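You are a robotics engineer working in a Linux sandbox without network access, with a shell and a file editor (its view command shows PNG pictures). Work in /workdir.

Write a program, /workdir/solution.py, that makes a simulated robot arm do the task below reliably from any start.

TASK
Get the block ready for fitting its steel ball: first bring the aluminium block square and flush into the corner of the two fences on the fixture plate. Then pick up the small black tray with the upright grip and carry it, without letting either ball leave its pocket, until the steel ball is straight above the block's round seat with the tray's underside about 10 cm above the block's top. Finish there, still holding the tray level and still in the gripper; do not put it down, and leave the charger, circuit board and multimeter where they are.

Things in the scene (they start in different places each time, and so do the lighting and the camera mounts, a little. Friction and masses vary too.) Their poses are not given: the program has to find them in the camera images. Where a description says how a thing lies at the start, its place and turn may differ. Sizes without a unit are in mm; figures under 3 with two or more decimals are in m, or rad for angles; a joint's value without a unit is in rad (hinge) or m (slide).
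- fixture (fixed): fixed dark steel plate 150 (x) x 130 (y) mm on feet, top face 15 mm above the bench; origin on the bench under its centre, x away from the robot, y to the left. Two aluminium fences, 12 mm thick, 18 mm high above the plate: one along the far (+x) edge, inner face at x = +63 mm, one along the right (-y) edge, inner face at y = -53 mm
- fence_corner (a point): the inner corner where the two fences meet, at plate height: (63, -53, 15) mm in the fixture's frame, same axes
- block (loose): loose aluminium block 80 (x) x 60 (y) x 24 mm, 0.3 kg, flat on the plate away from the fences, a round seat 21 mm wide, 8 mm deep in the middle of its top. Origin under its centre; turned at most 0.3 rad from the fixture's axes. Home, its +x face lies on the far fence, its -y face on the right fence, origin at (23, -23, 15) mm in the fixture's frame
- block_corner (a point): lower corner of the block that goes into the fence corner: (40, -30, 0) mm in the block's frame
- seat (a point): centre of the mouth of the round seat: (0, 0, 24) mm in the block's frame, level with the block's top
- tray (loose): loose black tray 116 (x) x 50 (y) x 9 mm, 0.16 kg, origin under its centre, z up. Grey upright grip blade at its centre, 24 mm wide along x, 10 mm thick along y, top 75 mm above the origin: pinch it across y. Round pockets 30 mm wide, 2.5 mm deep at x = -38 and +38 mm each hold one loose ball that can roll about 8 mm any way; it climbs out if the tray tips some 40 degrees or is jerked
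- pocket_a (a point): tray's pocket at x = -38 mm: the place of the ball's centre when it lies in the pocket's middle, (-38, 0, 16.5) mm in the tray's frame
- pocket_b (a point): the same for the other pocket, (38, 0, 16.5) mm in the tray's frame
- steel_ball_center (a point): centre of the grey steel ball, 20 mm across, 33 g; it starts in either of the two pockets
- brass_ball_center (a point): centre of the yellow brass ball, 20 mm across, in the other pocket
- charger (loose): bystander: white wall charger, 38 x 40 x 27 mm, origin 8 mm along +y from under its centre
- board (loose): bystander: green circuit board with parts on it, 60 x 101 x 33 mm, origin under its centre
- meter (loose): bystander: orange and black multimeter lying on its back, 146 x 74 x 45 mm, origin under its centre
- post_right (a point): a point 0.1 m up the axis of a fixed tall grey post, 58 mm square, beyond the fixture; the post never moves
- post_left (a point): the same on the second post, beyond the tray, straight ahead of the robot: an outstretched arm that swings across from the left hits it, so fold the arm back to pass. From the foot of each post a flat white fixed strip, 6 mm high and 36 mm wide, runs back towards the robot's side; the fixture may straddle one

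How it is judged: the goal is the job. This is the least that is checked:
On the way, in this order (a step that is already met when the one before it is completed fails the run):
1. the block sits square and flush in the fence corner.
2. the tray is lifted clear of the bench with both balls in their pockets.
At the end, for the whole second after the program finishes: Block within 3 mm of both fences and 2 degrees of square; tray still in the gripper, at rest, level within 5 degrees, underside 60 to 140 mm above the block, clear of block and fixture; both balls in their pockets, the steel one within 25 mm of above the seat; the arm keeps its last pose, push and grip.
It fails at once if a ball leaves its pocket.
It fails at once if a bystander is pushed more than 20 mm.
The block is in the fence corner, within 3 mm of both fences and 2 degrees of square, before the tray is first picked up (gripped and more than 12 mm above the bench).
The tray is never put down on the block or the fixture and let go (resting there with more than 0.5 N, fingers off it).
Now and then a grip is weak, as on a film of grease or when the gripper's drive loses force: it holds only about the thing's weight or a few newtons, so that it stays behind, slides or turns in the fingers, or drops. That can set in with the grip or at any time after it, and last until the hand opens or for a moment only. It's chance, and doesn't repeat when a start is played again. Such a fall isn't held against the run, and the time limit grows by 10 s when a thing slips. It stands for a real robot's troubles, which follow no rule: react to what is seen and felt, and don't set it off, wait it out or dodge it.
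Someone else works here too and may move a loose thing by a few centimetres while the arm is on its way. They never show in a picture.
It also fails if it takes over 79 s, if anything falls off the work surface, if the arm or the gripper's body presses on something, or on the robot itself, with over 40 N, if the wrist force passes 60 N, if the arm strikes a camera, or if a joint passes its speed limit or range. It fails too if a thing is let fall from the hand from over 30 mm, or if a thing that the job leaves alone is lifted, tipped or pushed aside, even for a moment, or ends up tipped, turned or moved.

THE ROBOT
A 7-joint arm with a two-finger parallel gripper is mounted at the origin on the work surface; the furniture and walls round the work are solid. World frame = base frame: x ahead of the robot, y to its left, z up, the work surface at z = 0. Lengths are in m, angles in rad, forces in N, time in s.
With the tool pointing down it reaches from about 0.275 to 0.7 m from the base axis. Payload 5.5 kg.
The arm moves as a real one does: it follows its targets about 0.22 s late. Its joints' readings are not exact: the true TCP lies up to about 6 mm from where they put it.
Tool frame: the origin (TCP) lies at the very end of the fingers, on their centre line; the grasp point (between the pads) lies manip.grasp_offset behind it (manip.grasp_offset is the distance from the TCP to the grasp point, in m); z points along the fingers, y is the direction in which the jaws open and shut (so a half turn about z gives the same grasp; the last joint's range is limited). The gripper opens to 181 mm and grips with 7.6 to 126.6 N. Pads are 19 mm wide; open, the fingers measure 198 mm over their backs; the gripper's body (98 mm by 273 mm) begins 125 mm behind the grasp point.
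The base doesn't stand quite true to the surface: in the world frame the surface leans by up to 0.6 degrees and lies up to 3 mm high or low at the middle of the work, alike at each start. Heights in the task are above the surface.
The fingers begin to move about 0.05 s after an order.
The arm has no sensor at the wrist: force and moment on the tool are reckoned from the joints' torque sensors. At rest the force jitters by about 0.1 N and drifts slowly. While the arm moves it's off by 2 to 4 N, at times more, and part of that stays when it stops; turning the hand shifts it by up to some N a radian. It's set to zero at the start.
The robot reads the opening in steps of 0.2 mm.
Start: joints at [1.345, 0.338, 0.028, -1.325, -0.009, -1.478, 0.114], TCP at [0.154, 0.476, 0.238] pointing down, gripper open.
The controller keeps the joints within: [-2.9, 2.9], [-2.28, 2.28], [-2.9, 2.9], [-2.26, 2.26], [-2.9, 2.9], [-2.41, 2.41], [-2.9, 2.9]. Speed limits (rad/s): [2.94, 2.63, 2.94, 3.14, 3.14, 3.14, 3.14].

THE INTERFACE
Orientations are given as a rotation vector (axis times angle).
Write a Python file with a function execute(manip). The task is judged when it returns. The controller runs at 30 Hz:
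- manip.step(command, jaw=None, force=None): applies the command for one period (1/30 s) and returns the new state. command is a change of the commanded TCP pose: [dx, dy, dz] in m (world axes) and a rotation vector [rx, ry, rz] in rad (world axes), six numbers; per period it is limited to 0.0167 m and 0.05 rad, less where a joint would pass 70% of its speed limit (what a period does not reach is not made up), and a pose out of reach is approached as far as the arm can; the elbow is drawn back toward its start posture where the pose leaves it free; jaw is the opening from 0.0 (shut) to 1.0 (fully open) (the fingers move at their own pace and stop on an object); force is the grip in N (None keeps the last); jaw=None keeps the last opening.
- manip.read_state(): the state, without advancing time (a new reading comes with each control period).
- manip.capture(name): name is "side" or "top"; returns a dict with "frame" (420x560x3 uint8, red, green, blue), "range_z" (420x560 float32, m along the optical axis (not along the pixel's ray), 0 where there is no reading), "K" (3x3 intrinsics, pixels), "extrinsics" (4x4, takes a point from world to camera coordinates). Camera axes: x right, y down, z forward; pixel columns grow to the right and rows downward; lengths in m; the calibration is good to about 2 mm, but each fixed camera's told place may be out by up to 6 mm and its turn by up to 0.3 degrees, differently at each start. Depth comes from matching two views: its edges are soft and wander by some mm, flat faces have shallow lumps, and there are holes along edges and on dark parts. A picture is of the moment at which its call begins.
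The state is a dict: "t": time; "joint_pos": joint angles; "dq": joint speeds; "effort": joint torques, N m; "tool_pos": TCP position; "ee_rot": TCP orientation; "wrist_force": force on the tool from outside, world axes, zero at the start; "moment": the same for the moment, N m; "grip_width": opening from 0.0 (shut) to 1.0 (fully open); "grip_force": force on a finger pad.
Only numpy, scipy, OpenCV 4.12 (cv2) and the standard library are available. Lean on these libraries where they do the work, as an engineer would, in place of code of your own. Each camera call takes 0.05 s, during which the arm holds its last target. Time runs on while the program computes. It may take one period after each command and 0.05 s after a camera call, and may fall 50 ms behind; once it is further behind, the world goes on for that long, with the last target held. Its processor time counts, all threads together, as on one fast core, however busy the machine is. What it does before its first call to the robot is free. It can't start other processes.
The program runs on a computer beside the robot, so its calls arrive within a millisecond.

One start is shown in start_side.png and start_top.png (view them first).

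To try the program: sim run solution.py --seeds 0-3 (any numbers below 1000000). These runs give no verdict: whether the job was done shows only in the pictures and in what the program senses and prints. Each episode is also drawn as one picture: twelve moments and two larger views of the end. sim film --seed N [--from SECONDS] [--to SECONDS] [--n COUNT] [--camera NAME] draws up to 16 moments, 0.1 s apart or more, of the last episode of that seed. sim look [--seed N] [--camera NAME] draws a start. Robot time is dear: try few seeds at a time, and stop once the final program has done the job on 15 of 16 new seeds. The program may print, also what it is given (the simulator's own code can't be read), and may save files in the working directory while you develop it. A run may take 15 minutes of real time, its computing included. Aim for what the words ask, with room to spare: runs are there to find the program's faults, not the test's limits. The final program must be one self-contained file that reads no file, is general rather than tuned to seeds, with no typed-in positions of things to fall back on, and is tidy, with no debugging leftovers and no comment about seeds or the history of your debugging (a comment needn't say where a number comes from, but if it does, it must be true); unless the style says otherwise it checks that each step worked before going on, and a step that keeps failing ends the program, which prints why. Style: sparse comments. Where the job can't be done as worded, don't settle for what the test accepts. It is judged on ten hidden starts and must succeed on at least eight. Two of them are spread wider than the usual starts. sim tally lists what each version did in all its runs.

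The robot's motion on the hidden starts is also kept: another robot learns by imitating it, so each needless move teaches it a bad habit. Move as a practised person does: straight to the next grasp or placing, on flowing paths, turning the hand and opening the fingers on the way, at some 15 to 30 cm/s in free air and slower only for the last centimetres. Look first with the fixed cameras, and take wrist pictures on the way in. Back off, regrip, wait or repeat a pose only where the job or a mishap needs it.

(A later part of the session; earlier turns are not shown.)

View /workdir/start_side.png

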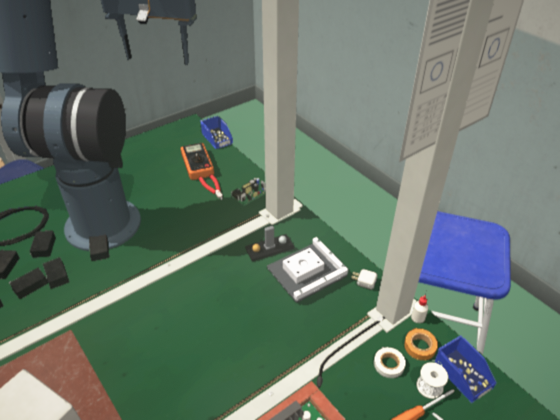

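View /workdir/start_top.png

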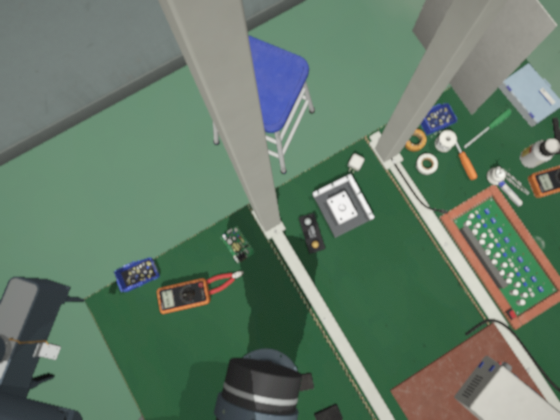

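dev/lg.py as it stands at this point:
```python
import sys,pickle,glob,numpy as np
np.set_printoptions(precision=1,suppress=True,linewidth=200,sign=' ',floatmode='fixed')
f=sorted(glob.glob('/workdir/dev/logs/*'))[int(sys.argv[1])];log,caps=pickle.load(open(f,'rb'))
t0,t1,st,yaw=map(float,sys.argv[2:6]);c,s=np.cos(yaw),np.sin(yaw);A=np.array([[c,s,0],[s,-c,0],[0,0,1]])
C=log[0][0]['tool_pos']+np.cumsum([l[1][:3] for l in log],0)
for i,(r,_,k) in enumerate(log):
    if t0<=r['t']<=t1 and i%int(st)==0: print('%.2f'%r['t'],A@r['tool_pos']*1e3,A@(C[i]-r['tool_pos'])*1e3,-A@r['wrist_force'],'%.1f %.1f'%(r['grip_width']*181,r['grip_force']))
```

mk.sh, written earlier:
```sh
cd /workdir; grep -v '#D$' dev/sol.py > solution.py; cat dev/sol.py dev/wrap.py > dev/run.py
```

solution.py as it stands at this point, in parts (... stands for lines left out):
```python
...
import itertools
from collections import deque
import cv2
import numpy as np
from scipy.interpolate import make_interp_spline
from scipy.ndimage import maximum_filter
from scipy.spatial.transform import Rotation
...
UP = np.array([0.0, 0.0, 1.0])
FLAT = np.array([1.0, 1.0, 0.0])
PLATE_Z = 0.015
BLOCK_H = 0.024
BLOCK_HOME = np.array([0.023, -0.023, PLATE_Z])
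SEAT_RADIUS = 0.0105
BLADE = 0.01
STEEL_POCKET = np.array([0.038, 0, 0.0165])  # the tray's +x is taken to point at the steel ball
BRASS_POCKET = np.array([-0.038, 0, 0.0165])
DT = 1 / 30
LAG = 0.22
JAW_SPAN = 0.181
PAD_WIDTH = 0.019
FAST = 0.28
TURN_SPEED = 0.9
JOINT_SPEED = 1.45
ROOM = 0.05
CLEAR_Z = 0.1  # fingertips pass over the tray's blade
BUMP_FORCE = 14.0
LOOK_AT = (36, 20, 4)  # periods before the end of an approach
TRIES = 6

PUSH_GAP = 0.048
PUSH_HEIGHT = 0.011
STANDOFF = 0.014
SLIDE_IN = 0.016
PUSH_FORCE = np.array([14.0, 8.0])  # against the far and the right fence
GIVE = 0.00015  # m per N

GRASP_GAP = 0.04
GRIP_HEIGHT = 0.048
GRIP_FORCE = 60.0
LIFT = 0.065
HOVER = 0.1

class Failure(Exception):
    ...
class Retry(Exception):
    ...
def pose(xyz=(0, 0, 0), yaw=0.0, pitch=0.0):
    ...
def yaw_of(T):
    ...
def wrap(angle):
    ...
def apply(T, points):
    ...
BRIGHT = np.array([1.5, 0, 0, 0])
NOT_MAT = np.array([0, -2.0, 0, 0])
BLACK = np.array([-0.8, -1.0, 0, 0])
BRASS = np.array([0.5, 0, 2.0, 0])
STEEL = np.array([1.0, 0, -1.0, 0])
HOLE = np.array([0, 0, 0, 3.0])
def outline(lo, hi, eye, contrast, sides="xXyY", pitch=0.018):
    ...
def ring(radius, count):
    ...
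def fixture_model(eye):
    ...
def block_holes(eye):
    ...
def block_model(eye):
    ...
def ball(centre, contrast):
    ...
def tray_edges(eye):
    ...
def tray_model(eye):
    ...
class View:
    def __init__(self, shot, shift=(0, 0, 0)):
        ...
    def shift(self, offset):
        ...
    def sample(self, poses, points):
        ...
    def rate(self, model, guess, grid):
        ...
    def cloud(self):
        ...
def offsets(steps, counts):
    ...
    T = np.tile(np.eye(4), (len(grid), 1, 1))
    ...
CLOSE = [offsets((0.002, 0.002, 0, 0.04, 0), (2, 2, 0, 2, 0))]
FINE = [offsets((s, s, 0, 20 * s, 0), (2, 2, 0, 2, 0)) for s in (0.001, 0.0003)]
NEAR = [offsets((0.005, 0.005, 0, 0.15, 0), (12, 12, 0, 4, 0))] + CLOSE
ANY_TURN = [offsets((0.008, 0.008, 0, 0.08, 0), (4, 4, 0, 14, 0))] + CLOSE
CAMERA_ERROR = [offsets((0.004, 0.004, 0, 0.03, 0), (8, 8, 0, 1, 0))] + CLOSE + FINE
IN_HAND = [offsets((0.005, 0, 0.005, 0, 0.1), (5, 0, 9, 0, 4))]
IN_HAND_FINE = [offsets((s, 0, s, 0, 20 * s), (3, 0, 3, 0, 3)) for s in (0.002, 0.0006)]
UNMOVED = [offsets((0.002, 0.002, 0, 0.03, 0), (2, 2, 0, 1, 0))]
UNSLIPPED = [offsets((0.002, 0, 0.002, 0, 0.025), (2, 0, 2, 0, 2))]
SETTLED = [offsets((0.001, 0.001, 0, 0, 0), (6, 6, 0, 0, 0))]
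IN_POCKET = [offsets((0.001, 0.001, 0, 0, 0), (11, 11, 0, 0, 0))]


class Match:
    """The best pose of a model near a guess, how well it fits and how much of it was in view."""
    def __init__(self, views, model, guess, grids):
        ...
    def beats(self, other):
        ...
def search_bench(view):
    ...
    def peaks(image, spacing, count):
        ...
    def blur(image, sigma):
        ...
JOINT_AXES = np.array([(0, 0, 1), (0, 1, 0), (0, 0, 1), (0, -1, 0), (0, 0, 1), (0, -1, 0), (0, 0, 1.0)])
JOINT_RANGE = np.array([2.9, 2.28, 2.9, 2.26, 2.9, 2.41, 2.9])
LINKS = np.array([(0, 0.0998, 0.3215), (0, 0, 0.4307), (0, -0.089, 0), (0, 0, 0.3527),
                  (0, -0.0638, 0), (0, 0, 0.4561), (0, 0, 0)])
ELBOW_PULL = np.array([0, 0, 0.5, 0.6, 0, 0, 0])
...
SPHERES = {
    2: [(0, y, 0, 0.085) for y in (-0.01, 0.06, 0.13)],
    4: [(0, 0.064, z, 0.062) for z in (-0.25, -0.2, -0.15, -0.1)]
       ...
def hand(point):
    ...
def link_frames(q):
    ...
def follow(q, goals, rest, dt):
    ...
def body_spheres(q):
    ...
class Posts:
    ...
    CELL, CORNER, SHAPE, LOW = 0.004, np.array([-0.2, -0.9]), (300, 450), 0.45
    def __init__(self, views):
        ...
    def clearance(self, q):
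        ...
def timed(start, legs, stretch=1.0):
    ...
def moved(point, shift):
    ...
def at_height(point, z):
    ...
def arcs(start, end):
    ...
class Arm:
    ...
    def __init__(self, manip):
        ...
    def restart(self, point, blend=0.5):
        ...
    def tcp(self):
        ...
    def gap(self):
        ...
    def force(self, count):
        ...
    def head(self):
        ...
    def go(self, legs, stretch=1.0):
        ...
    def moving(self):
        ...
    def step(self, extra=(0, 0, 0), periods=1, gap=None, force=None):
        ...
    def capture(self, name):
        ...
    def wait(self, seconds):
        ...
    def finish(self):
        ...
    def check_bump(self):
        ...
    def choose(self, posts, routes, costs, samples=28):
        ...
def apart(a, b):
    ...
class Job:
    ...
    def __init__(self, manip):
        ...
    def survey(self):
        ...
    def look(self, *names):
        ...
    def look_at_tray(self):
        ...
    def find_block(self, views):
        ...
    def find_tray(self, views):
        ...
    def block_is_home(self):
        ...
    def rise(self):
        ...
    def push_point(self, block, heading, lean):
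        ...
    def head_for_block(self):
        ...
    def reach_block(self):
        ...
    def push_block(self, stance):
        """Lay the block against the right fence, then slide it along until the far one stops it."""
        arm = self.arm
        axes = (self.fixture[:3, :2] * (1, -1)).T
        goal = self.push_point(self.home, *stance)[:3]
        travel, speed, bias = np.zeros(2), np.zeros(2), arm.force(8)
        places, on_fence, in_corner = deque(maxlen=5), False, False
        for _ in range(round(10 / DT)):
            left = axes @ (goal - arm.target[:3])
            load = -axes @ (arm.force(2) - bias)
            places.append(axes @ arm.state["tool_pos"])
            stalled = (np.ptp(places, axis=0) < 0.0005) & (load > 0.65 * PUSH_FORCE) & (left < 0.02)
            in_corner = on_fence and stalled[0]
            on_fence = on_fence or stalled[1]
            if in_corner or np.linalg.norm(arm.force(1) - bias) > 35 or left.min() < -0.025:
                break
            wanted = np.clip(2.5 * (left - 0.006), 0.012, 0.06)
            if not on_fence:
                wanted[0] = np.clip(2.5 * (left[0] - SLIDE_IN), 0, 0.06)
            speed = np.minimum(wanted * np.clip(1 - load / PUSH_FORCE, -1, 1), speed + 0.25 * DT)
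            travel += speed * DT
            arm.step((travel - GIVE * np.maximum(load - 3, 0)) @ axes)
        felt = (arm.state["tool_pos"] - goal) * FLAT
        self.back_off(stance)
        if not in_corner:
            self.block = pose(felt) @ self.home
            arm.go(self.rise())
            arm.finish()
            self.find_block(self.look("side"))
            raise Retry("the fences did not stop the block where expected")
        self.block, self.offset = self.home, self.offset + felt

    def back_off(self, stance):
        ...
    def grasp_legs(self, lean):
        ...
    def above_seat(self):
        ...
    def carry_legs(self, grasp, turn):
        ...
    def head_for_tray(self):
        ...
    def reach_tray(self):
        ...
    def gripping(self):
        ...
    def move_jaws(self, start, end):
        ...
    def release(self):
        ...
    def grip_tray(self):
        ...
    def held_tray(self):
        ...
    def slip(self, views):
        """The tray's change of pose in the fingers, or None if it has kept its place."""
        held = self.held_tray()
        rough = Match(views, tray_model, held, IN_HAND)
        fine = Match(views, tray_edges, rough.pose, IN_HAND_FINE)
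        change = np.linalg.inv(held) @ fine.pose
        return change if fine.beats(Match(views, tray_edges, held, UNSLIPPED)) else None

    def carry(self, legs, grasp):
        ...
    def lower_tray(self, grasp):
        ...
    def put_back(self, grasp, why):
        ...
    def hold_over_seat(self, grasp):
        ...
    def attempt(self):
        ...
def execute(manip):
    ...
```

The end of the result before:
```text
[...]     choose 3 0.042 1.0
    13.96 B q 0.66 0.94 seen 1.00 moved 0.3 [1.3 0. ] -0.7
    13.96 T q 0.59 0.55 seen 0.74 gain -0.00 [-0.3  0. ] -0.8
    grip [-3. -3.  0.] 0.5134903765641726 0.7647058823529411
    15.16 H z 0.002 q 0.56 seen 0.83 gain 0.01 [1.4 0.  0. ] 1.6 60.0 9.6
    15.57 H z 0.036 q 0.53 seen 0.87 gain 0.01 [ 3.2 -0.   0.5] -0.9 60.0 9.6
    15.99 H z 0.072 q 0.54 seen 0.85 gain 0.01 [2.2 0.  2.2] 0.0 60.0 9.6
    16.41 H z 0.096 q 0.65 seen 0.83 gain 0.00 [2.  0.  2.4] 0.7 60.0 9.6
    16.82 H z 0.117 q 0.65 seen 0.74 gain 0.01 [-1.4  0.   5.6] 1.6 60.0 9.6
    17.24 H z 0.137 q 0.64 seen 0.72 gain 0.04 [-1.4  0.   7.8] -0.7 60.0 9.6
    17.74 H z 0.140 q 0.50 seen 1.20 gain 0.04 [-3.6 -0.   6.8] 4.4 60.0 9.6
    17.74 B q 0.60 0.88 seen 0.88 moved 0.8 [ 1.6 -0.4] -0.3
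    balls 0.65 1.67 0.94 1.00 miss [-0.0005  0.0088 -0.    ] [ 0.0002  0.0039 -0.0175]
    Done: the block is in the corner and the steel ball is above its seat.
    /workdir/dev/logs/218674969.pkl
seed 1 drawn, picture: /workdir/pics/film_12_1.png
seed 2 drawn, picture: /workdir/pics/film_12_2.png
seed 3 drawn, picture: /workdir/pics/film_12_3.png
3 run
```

```bash
cd /workdir/dev; python3 lg.py -3 4.3 10.5 4 0.27; echo; python3 lg.py -2 5 8.4 4 0.36;python3 lg.py -2 8.4 9.6 1 0.36; echo; python3 lg.py -1 11.8 13.0 2 0.36
```

```text
4.39 [ 293.0  411.5   41.7] [  8.2   7.3 -14.6] [ 8.4  5.6  1.8] 48.0 0.0
4.53 [ 296.7  412.1   30.5] [ 9.4 13.7 -4.5] [ 6.5  4.2  2.2] 48.0 0.0
4.66 [ 300.8  417.4   25.6] [  9.2  15.1   0.4] [ 7.9  5.5  1.1] 48.0 0.0
4.79 [ 307.6  428.3   26.4] [ 5.2  9.7 -0.4] [ 5.7  5.7  0.8] 48.0 0.3
4.92 [ 311.5  435.3   26.7] [ 3.4  6.9 -0.7] [ 7.7  5.1  0.3] 48.0 0.4
5.06 [ 313.9  439.7   26.5] [ 2.5  5.8 -0.5] [ 7.3  5.6  0.0] 48.0 0.3
5.19 [ 315.7  443.3   26.5] [ 1.7  4.2 -0.5] [ 6.6  6.3 -1.4] 48.0 0.3
5.33 [ 316.9  446.0   26.4] [ 1.2  2.9 -0.4] [ 6.4  7.3 -1.1] 48.0 0.3
5.46 [ 317.6  447.5   25.9] [ 1.1  2.5  0.1] [ 7.2  6.0 -1.5] 48.0 0.4
5.59 [ 317.9  448.4   24.9] [ 1.2  2.8  1.1] [ 7.3  6.3 -1.4] 48.0 0.4
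5.72 [ 317.9  449.1   24.0] [ 1.4  3.2  2.0] [ 7.7  6.3 -1.2] 48.0 0.4
5.86 [ 318.4  450.4   24.5] [ 1.2  3.3  1.5] [ 8.0  5.1  0.2] 48.0 0.3
5.99 [ 319.2  452.0   25.7] [ 0.7  2.9  0.3] [ 9.3  6.4  0.3] 48.0 0.3
6.12 [ 319.6  453.4   26.2] [ 0.4  2.7 -0.2] [ 7.9  6.2  0.9] 48.0 0.3
6.26 [ 319.8  454.6   26.2] [ 0.3  2.7 -0.2] [ 8.7  6.9  0.9] 48.0 0.3
6.39 [ 319.9  455.7   26.2] [ 0.4  2.5 -0.2] [ 9.8  7.3  0.9] 48.0 0.5
6.53 [ 320.0  456.8   26.2] [ 0.3  2.5 -0.2] [ 8.2  6.5  1.1] 48.0 0.4
6.66 [ 320.2  457.8   26.3] [ 0.3  2.6 -0.3] [ 7.3  7.1  1.0] 48.0 0.4
6.79 [ 320.3  458.9   26.3] [ 0.3  2.6 -0.3] [ 7.2  6.6  1.1] 48.0 0.4
6.92 [ 320.6  460.4   26.4] [ 0.1  2.2 -0.4] [ 6.1  6.6  1.4] 48.0 0.3
7.06 [ 320.8  461.6   26.4] [ 0.0  2.1 -0.4] [ 5.6  5.7  1.0] 48.0 0.4
7.19 [ 321.0  462.6   26.4] [-0.1  2.4 -0.4] [ 6.3  9.4  0.5] 48.0 1.9
7.33 [ 321.2  463.1   26.0] [-0.4  0.8 -0.0] [10.7 19.5 -7.7] 48.0 6.4
7.46 [ 321.9  463.2   26.3] [-0.1 -2.5 -0.3] [14.1 26.3 -0.0] 48.2 9.6
7.59 [ 323.9  463.2   27.6] [-0.4 -4.3 -1.6] [ 12.5  26.5   1.1] 48.2 10.4
7.72 [ 324.2  462.9   28.5] [ 1.2 -4.4 -2.5] [ 10.0  17.4   1.5] 48.0 7.0
7.86 [ 325.1  462.7   28.8] [ 1.6 -5.0 -2.8] [  9.7  15.6   1.4] 48.0 6.4
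7.99 [ 326.5  462.5   28.9] [ 1.5 -5.1 -2.9] [  8.7  13.0   0.8] 48.0 5.7
8.12 [ 327.8  462.4   29.0] [ 1.6 -5.1 -3.0] [  8.8  12.6   0.8] 48.0 5.3
8.26 [ 329.4  462.2   29.0] [ 1.5 -4.9 -3.0] [  9.0  12.0   1.2] 48.0 4.7
8.39 [ 330.8  462.0   28.9] [ 1.6 -4.3 -2.9] [ 8.9  9.9  1.1] 48.0 3.9
8.53 [ 332.2  461.7   28.7] [ 1.6 -3.3 -2.7] [ 8.5  8.1  1.6] 48.0 2.7
8.66 [ 333.6  461.3   28.5] [ 1.7 -1.9 -2.5] [ 8.3  6.2  1.4] 48.0 1.1
8.79 [ 335.0  460.7   28.2] [ 1.8 -0.2 -2.2] [ 7.6  5.7 -0.1] 48.0 0.1
8.93 [ 336.6  460.0   27.9] [ 1.8  1.9 -1.9] [ 8.0  4.9 -0.5] 48.0 0.0
9.06 [ 339.1  460.3   27.7] [ 0.9  2.9 -1.7] [ 6.8  4.7  0.2] 48.0 0.0
9.19 [ 340.7  460.9   27.0] [ 0.9  3.5 -1.0] [ 9.6  8.8 -6.0] 48.0 3.0
9.32 [ 341.0  461.2   26.1] [ 1.6  2.1 -0.1] [ 12.6  17.8 -11.9] 48.0 7.3
9.46 [ 341.9  461.1   25.8] [ 1.3  0.6  0.2] [ 12.3  15.5 -11.6] 48.0 7.2
9.59 [ 342.4  461.0   25.7] [ 2.1  0.4  0.3] [ 11.6  14.8 -11.4] 48.0 6.7
9.72 [ 343.1  460.9   25.6] [ 2.7  0.2  0.4] [ 10.6  12.4 -10.3] 48.0 5.8
9.86 [ 343.7  460.6   25.4] [ 3.3  0.8  0.6] [12.9  9.9 -6.7] 48.0 4.5
9.99 [ 343.9  460.7   25.4] [-2.4 -2.0  0.0] [18.9 10.5 -8.5] 48.0 6.6
10.12 [ 344.1  460.7   25.3] [-3.4 -2.8  0.4] [ 21.3   9.8 -11.4] 48.0 7.9
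10.26 [ 343.6  460.2   25.1] [-6.6 -5.3  4.6] [ 8.5  2.5 -0.8] 48.0 1.6
10.39 [ 340.8  456.6   26.5] [-7.4 -4.9 17.6] [ 6.6  4.1  1.1] 48.0 0.0

5.06 [ 343.4  452.9   26.6] [ 1.8  5.4 -0.6] [ 3.1  0.5  0.3] 48.0 0.4
5.19 [ 344.7  456.4   26.5] [ 1.3  4.1 -0.5] [ 3.0  0.2 -0.8] 48.0 0.4
5.33 [ 345.7  458.9   26.5] [ 0.8  3.2 -0.5] [ 3.7  0.4 -1.0] 48.0 0.4
5.46 [ 346.4  460.9   26.5] [ 0.5  2.5 -0.5] [ 4.2  1.2 -1.0] 48.0 0.4
5.59 [ 346.8  462.1   26.4] [ 0.3  2.3 -0.4] [ 4.4  1.6 -1.2] 48.0 0.4
5.72 [ 347.1  463.0   26.1] [ 0.2  2.6 -0.1] [ 3.8  0.8 -1.9] 48.0 0.4
5.86 [ 347.2  463.8   25.7] [ 0.3  3.1  0.3] [ 4.0  0.6 -2.3] 48.0 0.4
5.99 [ 347.2  464.7   25.4] [ 0.3  3.4  0.6] [ 4.1  1.3 -2.3] 48.0 0.4
6.12 [ 347.3  465.7   25.2] [ 0.4  3.5  0.8] [ 3.5  1.5 -2.0] 48.0 0.4
6.26 [ 347.3  466.9   25.0] [ 0.4  3.4  1.0] [ 2.5  0.2 -1.1] 48.0 0.3
6.39 [ 347.4  468.4   25.0] [ 0.4  3.3  1.0] [ 2.5 -0.3 -0.3] 48.0 0.4
6.53 [ 347.5  469.9   25.0] [ 0.3  3.3  1.0] [ 4.1 -0.2  0.2] 48.0 0.4
6.66 [ 347.7  471.4   25.2] [ 0.2  3.2  0.8] [ 2.9  3.4  1.1] 48.0 1.8
6.79 [ 348.1  472.8   25.8] [-0.3  2.3  0.2] [ 1.7  1.2  2.7] 48.0 1.0
6.92 [ 348.1  473.8   26.1] [-0.2  2.0 -0.1] [ 1.6  6.9  1.7] 48.0 3.7
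7.06 [ 348.2  474.0   25.8] [ 0.5  1.0  0.2] [ 4.3 10.8 -2.0] 48.0 5.8
7.19 [ 348.9  474.0   26.1] [ 2.1 -0.5 -0.1] [  5.7  10.8   1.1] 48.0 5.5
7.33 [ 349.9  474.1   26.6] [ 2.6 -1.3 -0.6] [  7.0  13.8   1.4] 48.0 6.8
7.46 [ 350.9  474.2   26.9] [ 2.8 -3.6 -0.9] [  7.6  17.7   1.9] 48.2 8.5
7.59 [ 353.3  474.3   28.0] [ 1.2 -5.6 -2.0] [  7.2  17.3   1.0] 48.2 8.8
7.72 [ 354.7  474.0   28.8] [ 1.1 -5.9 -2.8] [  6.5  10.2   3.1] 48.0 5.6
7.86 [ 355.9  473.9   29.4] [ 1.3 -5.8 -3.4] [ 6.1  8.1  2.7] 48.0 4.3
7.99 [ 357.2  473.8   29.6] [ 1.3 -5.6 -3.6] [ 5.7  6.4  2.2] 48.0 3.8
8.12 [ 358.3  473.8   29.5] [ 1.5 -5.3 -3.5] [ 5.2  6.0  1.3] 48.0 3.4
8.26 [ 359.2  473.7   29.4] [ 1.9 -4.8 -3.4] [ 5.4  5.2  2.1] 48.0 2.9
8.39 [ 360.1  473.5   29.4] [ 2.3 -4.1 -3.4] [ 4.9  3.8  1.9] 48.0 2.3
8.43 [ 360.3  473.5   29.4] [ 2.4 -3.9 -3.4] [ 4.4  3.1  2.1] 48.0 2.2
8.46 [ 360.7  473.5   29.4] [ 2.5 -3.6 -3.4] [ 3.7  2.4  2.3] 48.0 1.9
8.49 [ 361.1  473.4   29.4] [ 2.4 -3.2 -3.4] [ 3.9  1.2  2.3] 48.0 1.5
8.53 [ 361.5  473.3   29.4] [ 2.4 -2.7 -3.4] [ 4.2  0.6  2.4] 48.0 1.1
8.56 [ 362.0  473.2   29.4] [ 2.3 -2.3 -3.4] [ 4.1 -0.1  2.4] 48.0 0.8
8.59 [ 362.4  473.0   29.4] [ 2.2 -1.8 -3.4] [ 4.5 -1.0  1.1] 48.0 0.8
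8.62 [ 362.8  472.8   29.4] [ 2.2 -1.2 -3.4] [ 4.6 -1.8  0.5] 48.0 0.5
8.66 [ 363.2  472.6   29.3] [ 2.2 -0.6 -3.3] [ 4.3 -2.0  0.2] 48.0 0.6
8.69 [ 363.5  472.4   29.3] [ 2.2  0.0 -3.3] [ 4.5 -2.1 -0.2] 48.0 0.5
8.72 [ 363.7  472.1   29.1] [ 2.4  0.6 -3.1] [ 4.3 -1.9  0.2] 48.0 0.4
8.76 [ 363.8  471.8   28.7] [ 2.6  1.3 -2.7] [ 4.3 -2.3  0.5] 48.0 0.4
8.79 [ 363.9  471.5   28.1] [ 2.9  2.1 -2.1] [ 3.7 -3.3  0.2] 48.0 0.4
8.82 [ 364.0  471.4   27.5] [ 3.1  2.6 -1.5] [ 4.1 -2.5 -0.5] 48.0 0.5
8.86 [ 364.4  471.6   27.2] [ 3.1  2.8 -1.2] [ 4.2 -1.9 -1.2] 48.0 0.7
8.89 [ 364.9  472.0   26.9] [ 3.0  2.7 -0.9] [ 9.5  1.2 -5.3] 48.0 3.9
8.93 [ 365.2  472.5   26.7] [ 2.9  2.6 -0.7] [ 16.4   6.3 -10.8] 48.0 7.3
8.96 [ 365.3  472.9   26.5] [ 2.0  2.1 -0.5] [ 19.3  10.4 -13.1] 48.0 9.1
8.99 [ 365.3  473.1   26.2] [ 1.2  1.2 -0.2] [ 20.7  10.9 -17.9] 48.0 10.4
9.03 [ 365.4  473.2   26.0] [ 0.7  0.6 -0.0] [ 24.2  12.5 -21.1] 48.0 12.2
9.06 [ 365.5  473.2   25.9] [ 0.0  0.1  0.1] [ 27.3  13.9 -24.8] 48.0 13.8
9.09 [ 365.6  473.2   25.9] [-2.6 -1.5  0.0] [ 29.3  13.9 -26.0] 48.0 14.5
9.12 [ 365.6  473.1   25.9] [-2.7 -1.5  0.1] [ 30.8  13.8 -27.4] 48.0 15.2
9.16 [ 365.6  473.2   25.8] [-2.9 -1.7  0.2] [ 30.3  12.3 -24.8] 48.0 15.1
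9.19 [ 365.6  473.2   25.8] [-3.2 -1.9  0.3] [ 30.1  14.8 -27.1] 48.0 15.2
9.22 [ 365.6  473.3   25.7] [-3.7 -2.3  0.5] [ 29.3  14.6 -25.4] 48.0 15.4
9.26 [ 365.6  473.4   25.7] [-4.5 -2.8  0.9] [ 30.0  16.7 -26.8] 48.0 16.1
9.29 [ 365.6  473.3   25.7] [-5.4 -3.4  1.6] [ 26.2  12.6 -25.8] 48.0 14.3
9.32 [ 365.5  473.2   25.7] [-6.4 -3.9  2.8] [ 20.4   4.7 -20.1] 48.0 10.9
9.36 [ 365.3  473.0   25.9] [-7.5 -4.5  4.3] [ 16.1   1.1 -12.1] 48.0 8.4
9.39 [ 365.1  472.8   26.1] [-8.5 -5.0  6.6] [11.9 -1.9 -4.4] 48.0 5.3
9.43 [ 364.9  472.3   26.3] [-9.4 -5.1  9.5] [ 7.4 -4.3 -0.3] 48.0 2.5
9.46 [ 364.6  471.6   26.8] [-10.0  -5.1  13.1] [ 4.7 -2.1  1.7] 48.0 1.0
9.49 [ 364.3  471.2   27.6] [-10.5  -5.1  17.0] [ 3.7 -1.8  1.3] 48.0 0.2
9.53 [ 363.9  470.9   29.0] [-10.7  -5.1  21.0] [ 3.7 -3.6  1.4] 48.0 0.0
9.56 [ 363.4  469.8   30.7] [-10.5  -4.2  25.1] [ 4.5 -2.5  0.6] 48.0 0.0
9.59 [ 362.8  468.0   32.9] [-10.1  -2.6  29.0] [ 3.1 -0.5  1.2] 48.0 0.0

11.81 [ 446.0  318.5   37.8] [ 0.5  1.0 -0.4] [ 1.6 -1.2  1.7] 32.1 0.0
11.88 [ 445.7  318.2   37.6] [ 0.7  1.2 -0.1] [ 1.2 -1.4  1.8] 27.7 0.0
11.94 [ 445.4  318.0   37.2] [ 1.0  1.4  0.2] [ 0.5 -0.8  1.8] 23.2 0.0
12.01 [ 445.1  317.8   36.8] [ 1.3  1.7  0.6] [ 0.7 -0.9  1.9] 18.8 0.0
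12.07 [ 444.8  317.5   36.5] [ 1.6  1.9  1.0] [ 0.9 -1.6  1.9] 14.2 0.0
12.14 [ 444.7  317.5   36.2] [ 1.8  2.0  1.2] [ 0.9 -0.8  1.3] 9.9 8.9
12.21 [ 445.3  318.2   36.5] [ 1.2  1.2  0.9] [ 0.9 -0.7  3.9] 9.6 60.0
12.32 [ 446.5  319.7   37.2] [-0.0 -0.2  0.3] [ 0.3 -1.9  4.0] 9.6 60.0
12.39 [ 446.6  319.7   37.4] [-0.1 -0.3  0.6] [-0.3 -3.4  2.4] 9.9 10.2
12.56 [ 446.7  319.5   38.0] [-0.2 -0.0  0.9] [ 0.4 -1.4  2.6] 9.9 7.4
12.62 [ 446.5  319.3   38.3] [-0.1  0.2  0.6] [ 0.5 -1.3  4.6] 9.6 60.0
12.69 [ 446.5  319.2   38.5] [-0.1  0.3  0.4] [ 1.0 -1.4  4.4] 9.6 60.0
12.76 [ 446.6  319.1   38.7] [-0.1  0.3  0.1] [ 1.0 -1.5  4.5] 9.6 60.0
12.82 [ 446.6  319.2   39.0] [-0.2  0.3 -0.1] [ 1.3 -1.0  2.2] 10.1 0.0
12.89 [ 446.8  319.4   39.3] [-0.3  0.1 -0.5] [ 1.2 -0.7  2.3] 13.5 0.0
12.96 [ 446.8  319.5   39.6] [-0.4 -0.0 -0.7] [ 0.9 -1.1  2.6] 17.4 0.0
```

```bash
cd /workdir; cat > dev/ed.py <<'E'
s=open('/workdir/dev/sol.py').read()
def rep(a,b,new):
    global s
    i=s.index(a);j=s.index(b,i);s=s[:i]+new+s[j:]
def sub(a,b):
    global s
    assert s.count(a)==1,(a,s.count(a));s=s.replace(a,b)
def save():
    open('/workdir/dev/sol.py','w').write(s);import os;os.system('sh /workdir/dev/mk.sh')
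E
cd dev; python3 - <<'E'
from ed import *
rep("        travel, speed, bias =","        felt =",'''        start, bias = axes @ arm.head()[:3], arm.force(8)
        aim, speed = start, np.zeros(2)
        places, on_fence, in_corner = deque(maxlen=4), False, False
        for _ in range(round(10 / DT)):
            place, load = axes @ arm.state["tool_pos"], -axes @ (arm.force(2) - bias)
            left = axes @ goal - aim
            places.append(place)
            stalled = (np.ptp(places, axis=0) < 0.0005) & (load > 0.65 * PUSH_FORCE)
            stalled = (stalled | (load > PUSH_FORCE)) & (left < 0.02)
            in_corner = on_fence and stalled[0]
            on_fence = on_fence or stalled[1]
            if in_corner or np.linalg.norm(arm.force(1) - bias) > 35 or left.min() < -0.025:
                break
            wanted = np.clip(3 * (left - 0.004), CREEP, 0.06)
            if not on_fence:
                wanted[0] = np.clip(3 * (left[0] - SLIDE_IN), 0, 0.06)
            speed = np.minimum(wanted, speed + 0.25 * DT)
            # the servo builds up force while the target leads the hand, so load cuts the lead
            ease = np.clip((PUSH_FORCE - load) / (PUSH_FORCE - 3), -0.3, 1)
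            lead = ease * (0.02 if load.max() < 4 else LAG * np.maximum(speed, CREEP))
            aim = np.minimum(aim + speed * DT, place + lead)
            arm.step((aim - start) @ axes)
''')
sub("GIVE = 0.00015  # m per N\n","CREEP = 0.012\n")
sub("SLIDE_IN = 0.016","SLIDE_IN = 0.014")
sub("UNSLIPPED = [offsets((0.002, 0, 0.002, 0, 0.025), (2, 0, 2, 0, 2))]","UNSLIPPED = [pose(0.002 * UP) @ offsets((0.002, 0, 0.002, 0, 0.025), (2, 0, 3, 0, 2))]")
sub("        return change if fine.beats","""        print('     test', ['%.2f'%(fine.merit-Match(views, tray_edges, held@D, UNSLIPPED).merit) for D in (pose(.01*UP),pose(.02*UP),pose(.048*UP,0,.15)@pose(-.048*UP))])  #D
        return change if fine.beats""")
save()
E
cd ..; rm dev/logs/*; sim run dev/run.py --seeds 4-7 | grep -v " [BT] q .*gain -\?0.0[0-2]\|B q.*moved [01]\.[0-9] \[-[1-9][0-9]"
```

```text
seed 4: ran (17.97 s, 0.23 s of it while the program computed)
  peaks (forces smoothed over 0.04 s; joint_speed as a share of its limit): {'wrist_N': 22.51, 'joint_speed': 0.44}
  printed:
    0.05 B q 0.56 0.68 seen 2.00 moved 10.8 [-33.3  21.3] 0.5
    shifts {'top': array([ 0.0018, -0.0021,  0.    ]), 'side': array([-0.0027,  0.0032,  0.    ])} [ 0.4165 -0.4062] [ 0.5374 -0.1085]
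    choose 3 0.051 1.0
    8.68 felt [0.0115 0.0034] [ 9.2663 10.0954] True
    choose 12 0.046 1.0
    10.11 B q 0.67 0.96 seen 1.00 moved 0.6 [0.3 0. ] -0.3
    10.69 B q 0.66 0.95 seen 1.00 moved 0.0 [0.3 0. ] -0.3
    11.36 B q 0.66 0.95 seen 1.00 moved 0.0 [0.3 0. ] -0.3
    11.99 B q 0.66 0.95 seen 1.00 moved 0.7 [0.6 0.3] -0.0
    grip [-0. -4.  0.] 0.37967984107407654 0.9705882352941178
    13.24 H z 0.002 q 0.38 seen 0.46 gain 0.01 [-9.5  0.  -8.9] 18.2 60.0 9.6
         test ['0.01', '0.16', '-0.00']
    13.66 H z 0.037 q 0.54 seen 0.33 gain -0.00 [ 0.  0. 20.] -21.5 60.0 9.6
         test ['0.00', '0.13', '0.01']
    14.07 H z 0.068 q 0.54 seen 0.43 gain 0.01 [-2.8  0.  -4.2] 9.4 60.0 9.6
         test ['0.01', '0.17', '0.00']
    14.49 H z 0.083 q 0.48 seen 0.33 gain 0.01 [-1.2 -0.  16.3] -14.1 60.0 9.6
         test ['0.02', '0.15', '0.02']
    14.91 H z 0.096 q 0.50 seen 0.20 gain 0.03 [-3.5 -0.  13.7] -6.6 60.0 9.6
         test ['0.03', '0.12', '0.04']
    15.32 H z 0.110 q 0.22 seen 0.09 gain 0.02 [-27.9  -0.   35.2] 3.0 60.0 9.6
         test ['0.03', '0.05', '0.02']
    15.74 H z 0.124 q 0.29 seen 0.11 gain 0.00 [ 5.  0. 15.] 17.6 60.0 9.6
         test ['0.02', '0.04', '0.06']
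    16.16 H z 0.135 q 0.62 seen 0.22 gain 0.03 [  8.7   0.  -20. ] -28.5 60.0 9.6
         test ['0.03', '0.12', '0.05']
    16.62 H z 0.139 q 0.42 seen 1.17 gain 0.03 [-0.2  0.  -7.1] -11.4 60.0 9.6
         test ['0.07', '0.21', '0.09']
    16.62 B q 0.33 0.48 seen 0.50 moved 69.0 [ 15.7 -60.1] 7.8
    balls 0.73 1.50 0.73 0.83 miss [-0.0008  0.0058 -0.    ] [-0.0027  0.0022 -0.0168]
    Done: the block is in the corner and the steel ball is above its seat.
    /workdir/dev/logs/218790029.pkl
seed 5: ran (15.18 s, 0.15 s of it while the program computed)
  peaks (forces smoothed over 0.04 s; joint_speed as a share of its limit): {'wrist_N': 19.39, 'joint_speed': 0.4}
  printed:
    0.05 B q 0.52 0.63 seen 2.00 moved 30.3 [-38.  35.] 12.7
    shifts {'top': array([-0.0004,  0.0011,  0.    ]), 'side': array([ 0.0007, -0.0017,  0.    ])} [ 0.4463 -0.2604] [ 0.4473 -0.1109]
    choose 2 0.05 1.0
    7.80 felt [0.0077 0.0025] [9.134  9.4966] True
    choose 3 0.047 1.0
    9.13 B q 0.66 0.89 seen 1.00 moved 1.0 [0.7 0. ] -0.3
    9.75 B q 0.67 0.89 seen 1.00 moved 0.0 [0.7 0. ] -0.3
    10.33 B q 0.68 0.88 seen 1.00 moved 0.0 [0.7 0. ] -0.3
    grip [-0.  1.  0.] 0.6083123202507313 0.7647058823529411
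    11.53 H z 0.001 q 0.67 seen 0.74 gain 0.00 [-0. -0.  0.] -0.0 60.0 9.6
         test ['0.27', '0.42', '0.13']
    11.95 H z 0.036 q 0.65 seen 0.72 gain 0.01 [ 0.6  0.  -1.4] -0.7 60.0 9.6
         test ['0.30', '0.42', '0.15']
    12.37 H z 0.072 q 0.64 seen 0.89 gain 0.00 [ 0.  0. -0.] -0.7 60.0 9.6
         test ['0.26', '0.46', '0.15']
    12.78 H z 0.102 q 0.72 seen 0.72 gain 0.01 [-1.2 -0.   0. ] 0.7 60.0 9.6
         test ['0.29', '0.50', '0.12']
    13.20 H z 0.129 q 0.63 seen 0.72 gain 0.00 [-2.   0.   0.6] -0.0 60.0 9.6
         test ['0.28', '0.46', '0.11']
    13.83 H z 0.139 q 0.52 seen 1.17 gain 0.00 [-1.8 -0.   0. ] 0.7 60.0 9.6
         test ['0.21', '0.36', '0.12']
    13.83 B q 0.67 0.92 seen 1.00 moved 0.3 [0.7 0. ] -0.0
    balls 0.63 1.33 0.94 1.00 miss [-0.0015  0.0099 -0.    ] [ 0.0005 -0.0016 -0.0169]
    Done: the block is in the corner and the steel ball is above its seat.
    /workdir/dev/logs/218781310.pkl
seed 6: ran (14.42 s, 0.23 s of it while the program computed)
  peaks (forces smoothed over 0.04 s; joint_speed as a share of its limit): {'wrist_N': 15.07, 'joint_speed': 0.45}
  printed:
    0.05 B q 0.57 0.66 seen 2.00 moved 27.7 [-41.1  33.6] 7.8
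    shifts {'top': array([0.0012, 0.0032, 0.    ]), 'side': array([-0.0018, -0.0048,  0.    ])} [ 0.4295 -0.3094] [ 0.4334 -0.1603]
    choose 2 0.051 1.0
    7.38 felt [ 0.004  -0.0008] [10.1788  9.4409] True
    choose 3 0.044 1.0
    8.44 B q 0.62 0.89 seen 1.00 moved 0.6 [0.3 0. ] -0.3
    9.06 B q 0.64 0.90 seen 1.00 moved 0.0 [0.3 0. ] -0.3
    9.64 B q 0.63 0.90 seen 1.00 moved 0.0 [0.3 0. ] -0.3
    grip [1. 2. 0.] 0.5295071601867676 0.9411764705882353
    10.84 H z 0.000 q 0.66 seen 0.87 gain 0.00 [0.6 0.  0. ] 0.7 60.0 9.6
         test ['0.28', '0.34', '0.19']
    11.26 H z 0.035 q 0.59 seen 0.96 gain 0.01 [ 0.6  0.  -0.6] 0.7 60.0 9.6
         test ['0.29', '0.31', '0.20']
    11.68 H z 0.072 q 0.59 seen 1.00 gain 0.00 [ 0. -0.  0.] 0.7 60.0 9.6
         test ['0.26', '0.32', '0.17']
    12.09 H z 0.104 q 0.60 seen 1.00 gain 0.01 [-1.2  0.   0.6] 0.7 60.0 9.6
         test ['0.27', '0.34', '0.15']
    12.51 H z 0.131 q 0.60 seen 0.96 gain 0.01 [-2.   0.   0.6] 0.7 60.0 9.6
         test ['0.26', '0.35', '0.11']
    13.07 H z 0.139 q 0.56 seen 1.20 gain 0.00 [-2.  0.  0.] 0.7 60.0 9.6
         test ['0.24', '0.35', '0.08']
    13.07 B q 0.63 0.91 seen 1.00 moved 0.0 [0.3 0. ] -0.3
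    balls 0.74 1.67 0.95 1.00 miss [ 0.0021  0.0049 -0.    ] [-0.0015 -0.0033 -0.0168]
    Done: the block is in the corner and the steel ball is above its seat.
    /workdir/dev/logs/218779284.pkl
seed 7: ran (16.22 s, 0.23 s of it while the program computed)
  peaks (forces smoothed over 0.04 s; joint_speed as a share of its limit): {'wrist_N': 17.96, 'joint_speed': 0.37}
  printed:
    0.05 B q 0.56 0.71 seen 2.00 moved 31.2 [-40.1  35.4] 11.6
    shifts {'top': array([-0.0025,  0.0008,  0.    ]), 'side': array([ 0.0038, -0.0012,  0.    ])} [ 0.4888 -0.398 ] [ 0.4814 -0.2245]
    choose 3 0.042 1.0
    8.18 felt [0.0056 0.0017] [ 9.7869 11.296 ] True
    choose 0 0.08 1.0
    9.37 B q 0.70 0.97 seen 1.00 moved 1.1 [ 0.6 -0.6] -0.3
    9.95 B q 0.72 0.97 seen 1.00 moved 0.0 [ 0.6 -0.6] -0.3
    10.57 B q 0.72 0.98 seen 1.00 moved 0.0 [ 0.6 -0.6] -0.3
    11.15 B q 0.71 0.97 seen 1.00 moved 0.0 [ 0.6 -0.6] -0.3
    grip [ 2. -2.  0.] 0.4675771089700552 0.7647058823529411
    12.35 H z 0.002 q 0.55 seen 0.72 gain 0.00 [ 1.2  0.  -0.6] 0.7 60.0 9.6
         test ['0.17', '0.32', '0.04']
    12.77 H z 0.036 q 0.50 seen 0.85 gain 0.00 [ 1.2 -0.   0.6] -0.7 60.0 9.6
         test ['0.15', '0.29', '0.06']
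    13.18 H z 0.073 q 0.41 seen 0.96 gain 0.01 [-1.4  0.   0.8] 0.7 60.0 9.6
         test ['0.11', '0.33', '0.07']
    13.60 H z 0.098 q 0.57 seen 0.85 gain 0.01 [-0.6 -0.   1.2] 0.7 60.0 9.6
         test ['0.15', '0.40', '0.09']
    14.02 H z 0.120 q 0.56 seen 0.76 gain 0.02 [-2.   0.   1.4] 1.6 60.0 9.6
         test ['0.10', '0.39', '0.07']
    14.43 H z 0.139 q 0.62 seen 0.78 gain 0.00 [-1.2 -0.   1.4] 1.4 60.0 9.6
         test ['0.11', '0.40', '0.07']
    14.87 H z 0.140 q 0.55 seen 1.24 gain 0.00 [-3.2  0.   2.9] 1.6 60.0 9.6
         test ['0.07', '0.39', '0.03']
    14.87 B q 0.67 0.93 seen 0.92 moved 1.0 [ 0.3 -0.6] 0.5
    balls 0.57 1.83 0.94 1.00 miss [-0.0015  0.007  -0.    ] [-0.0027  0.     -0.0176]
    Done: the block is in the corner and the steel ball is above its seat.
    /workdir/dev/logs/218787948.pkl
seed 4 drawn, picture: /workdir/pics/film_16_4.png
seed 5 drawn, picture: /workdir/pics/film_16_5.png
seed 6 drawn, picture: /workdir/pics/film_16_6.png
seed 7 drawn, picture: /workdir/pics/film_16_7.png
4 run
```

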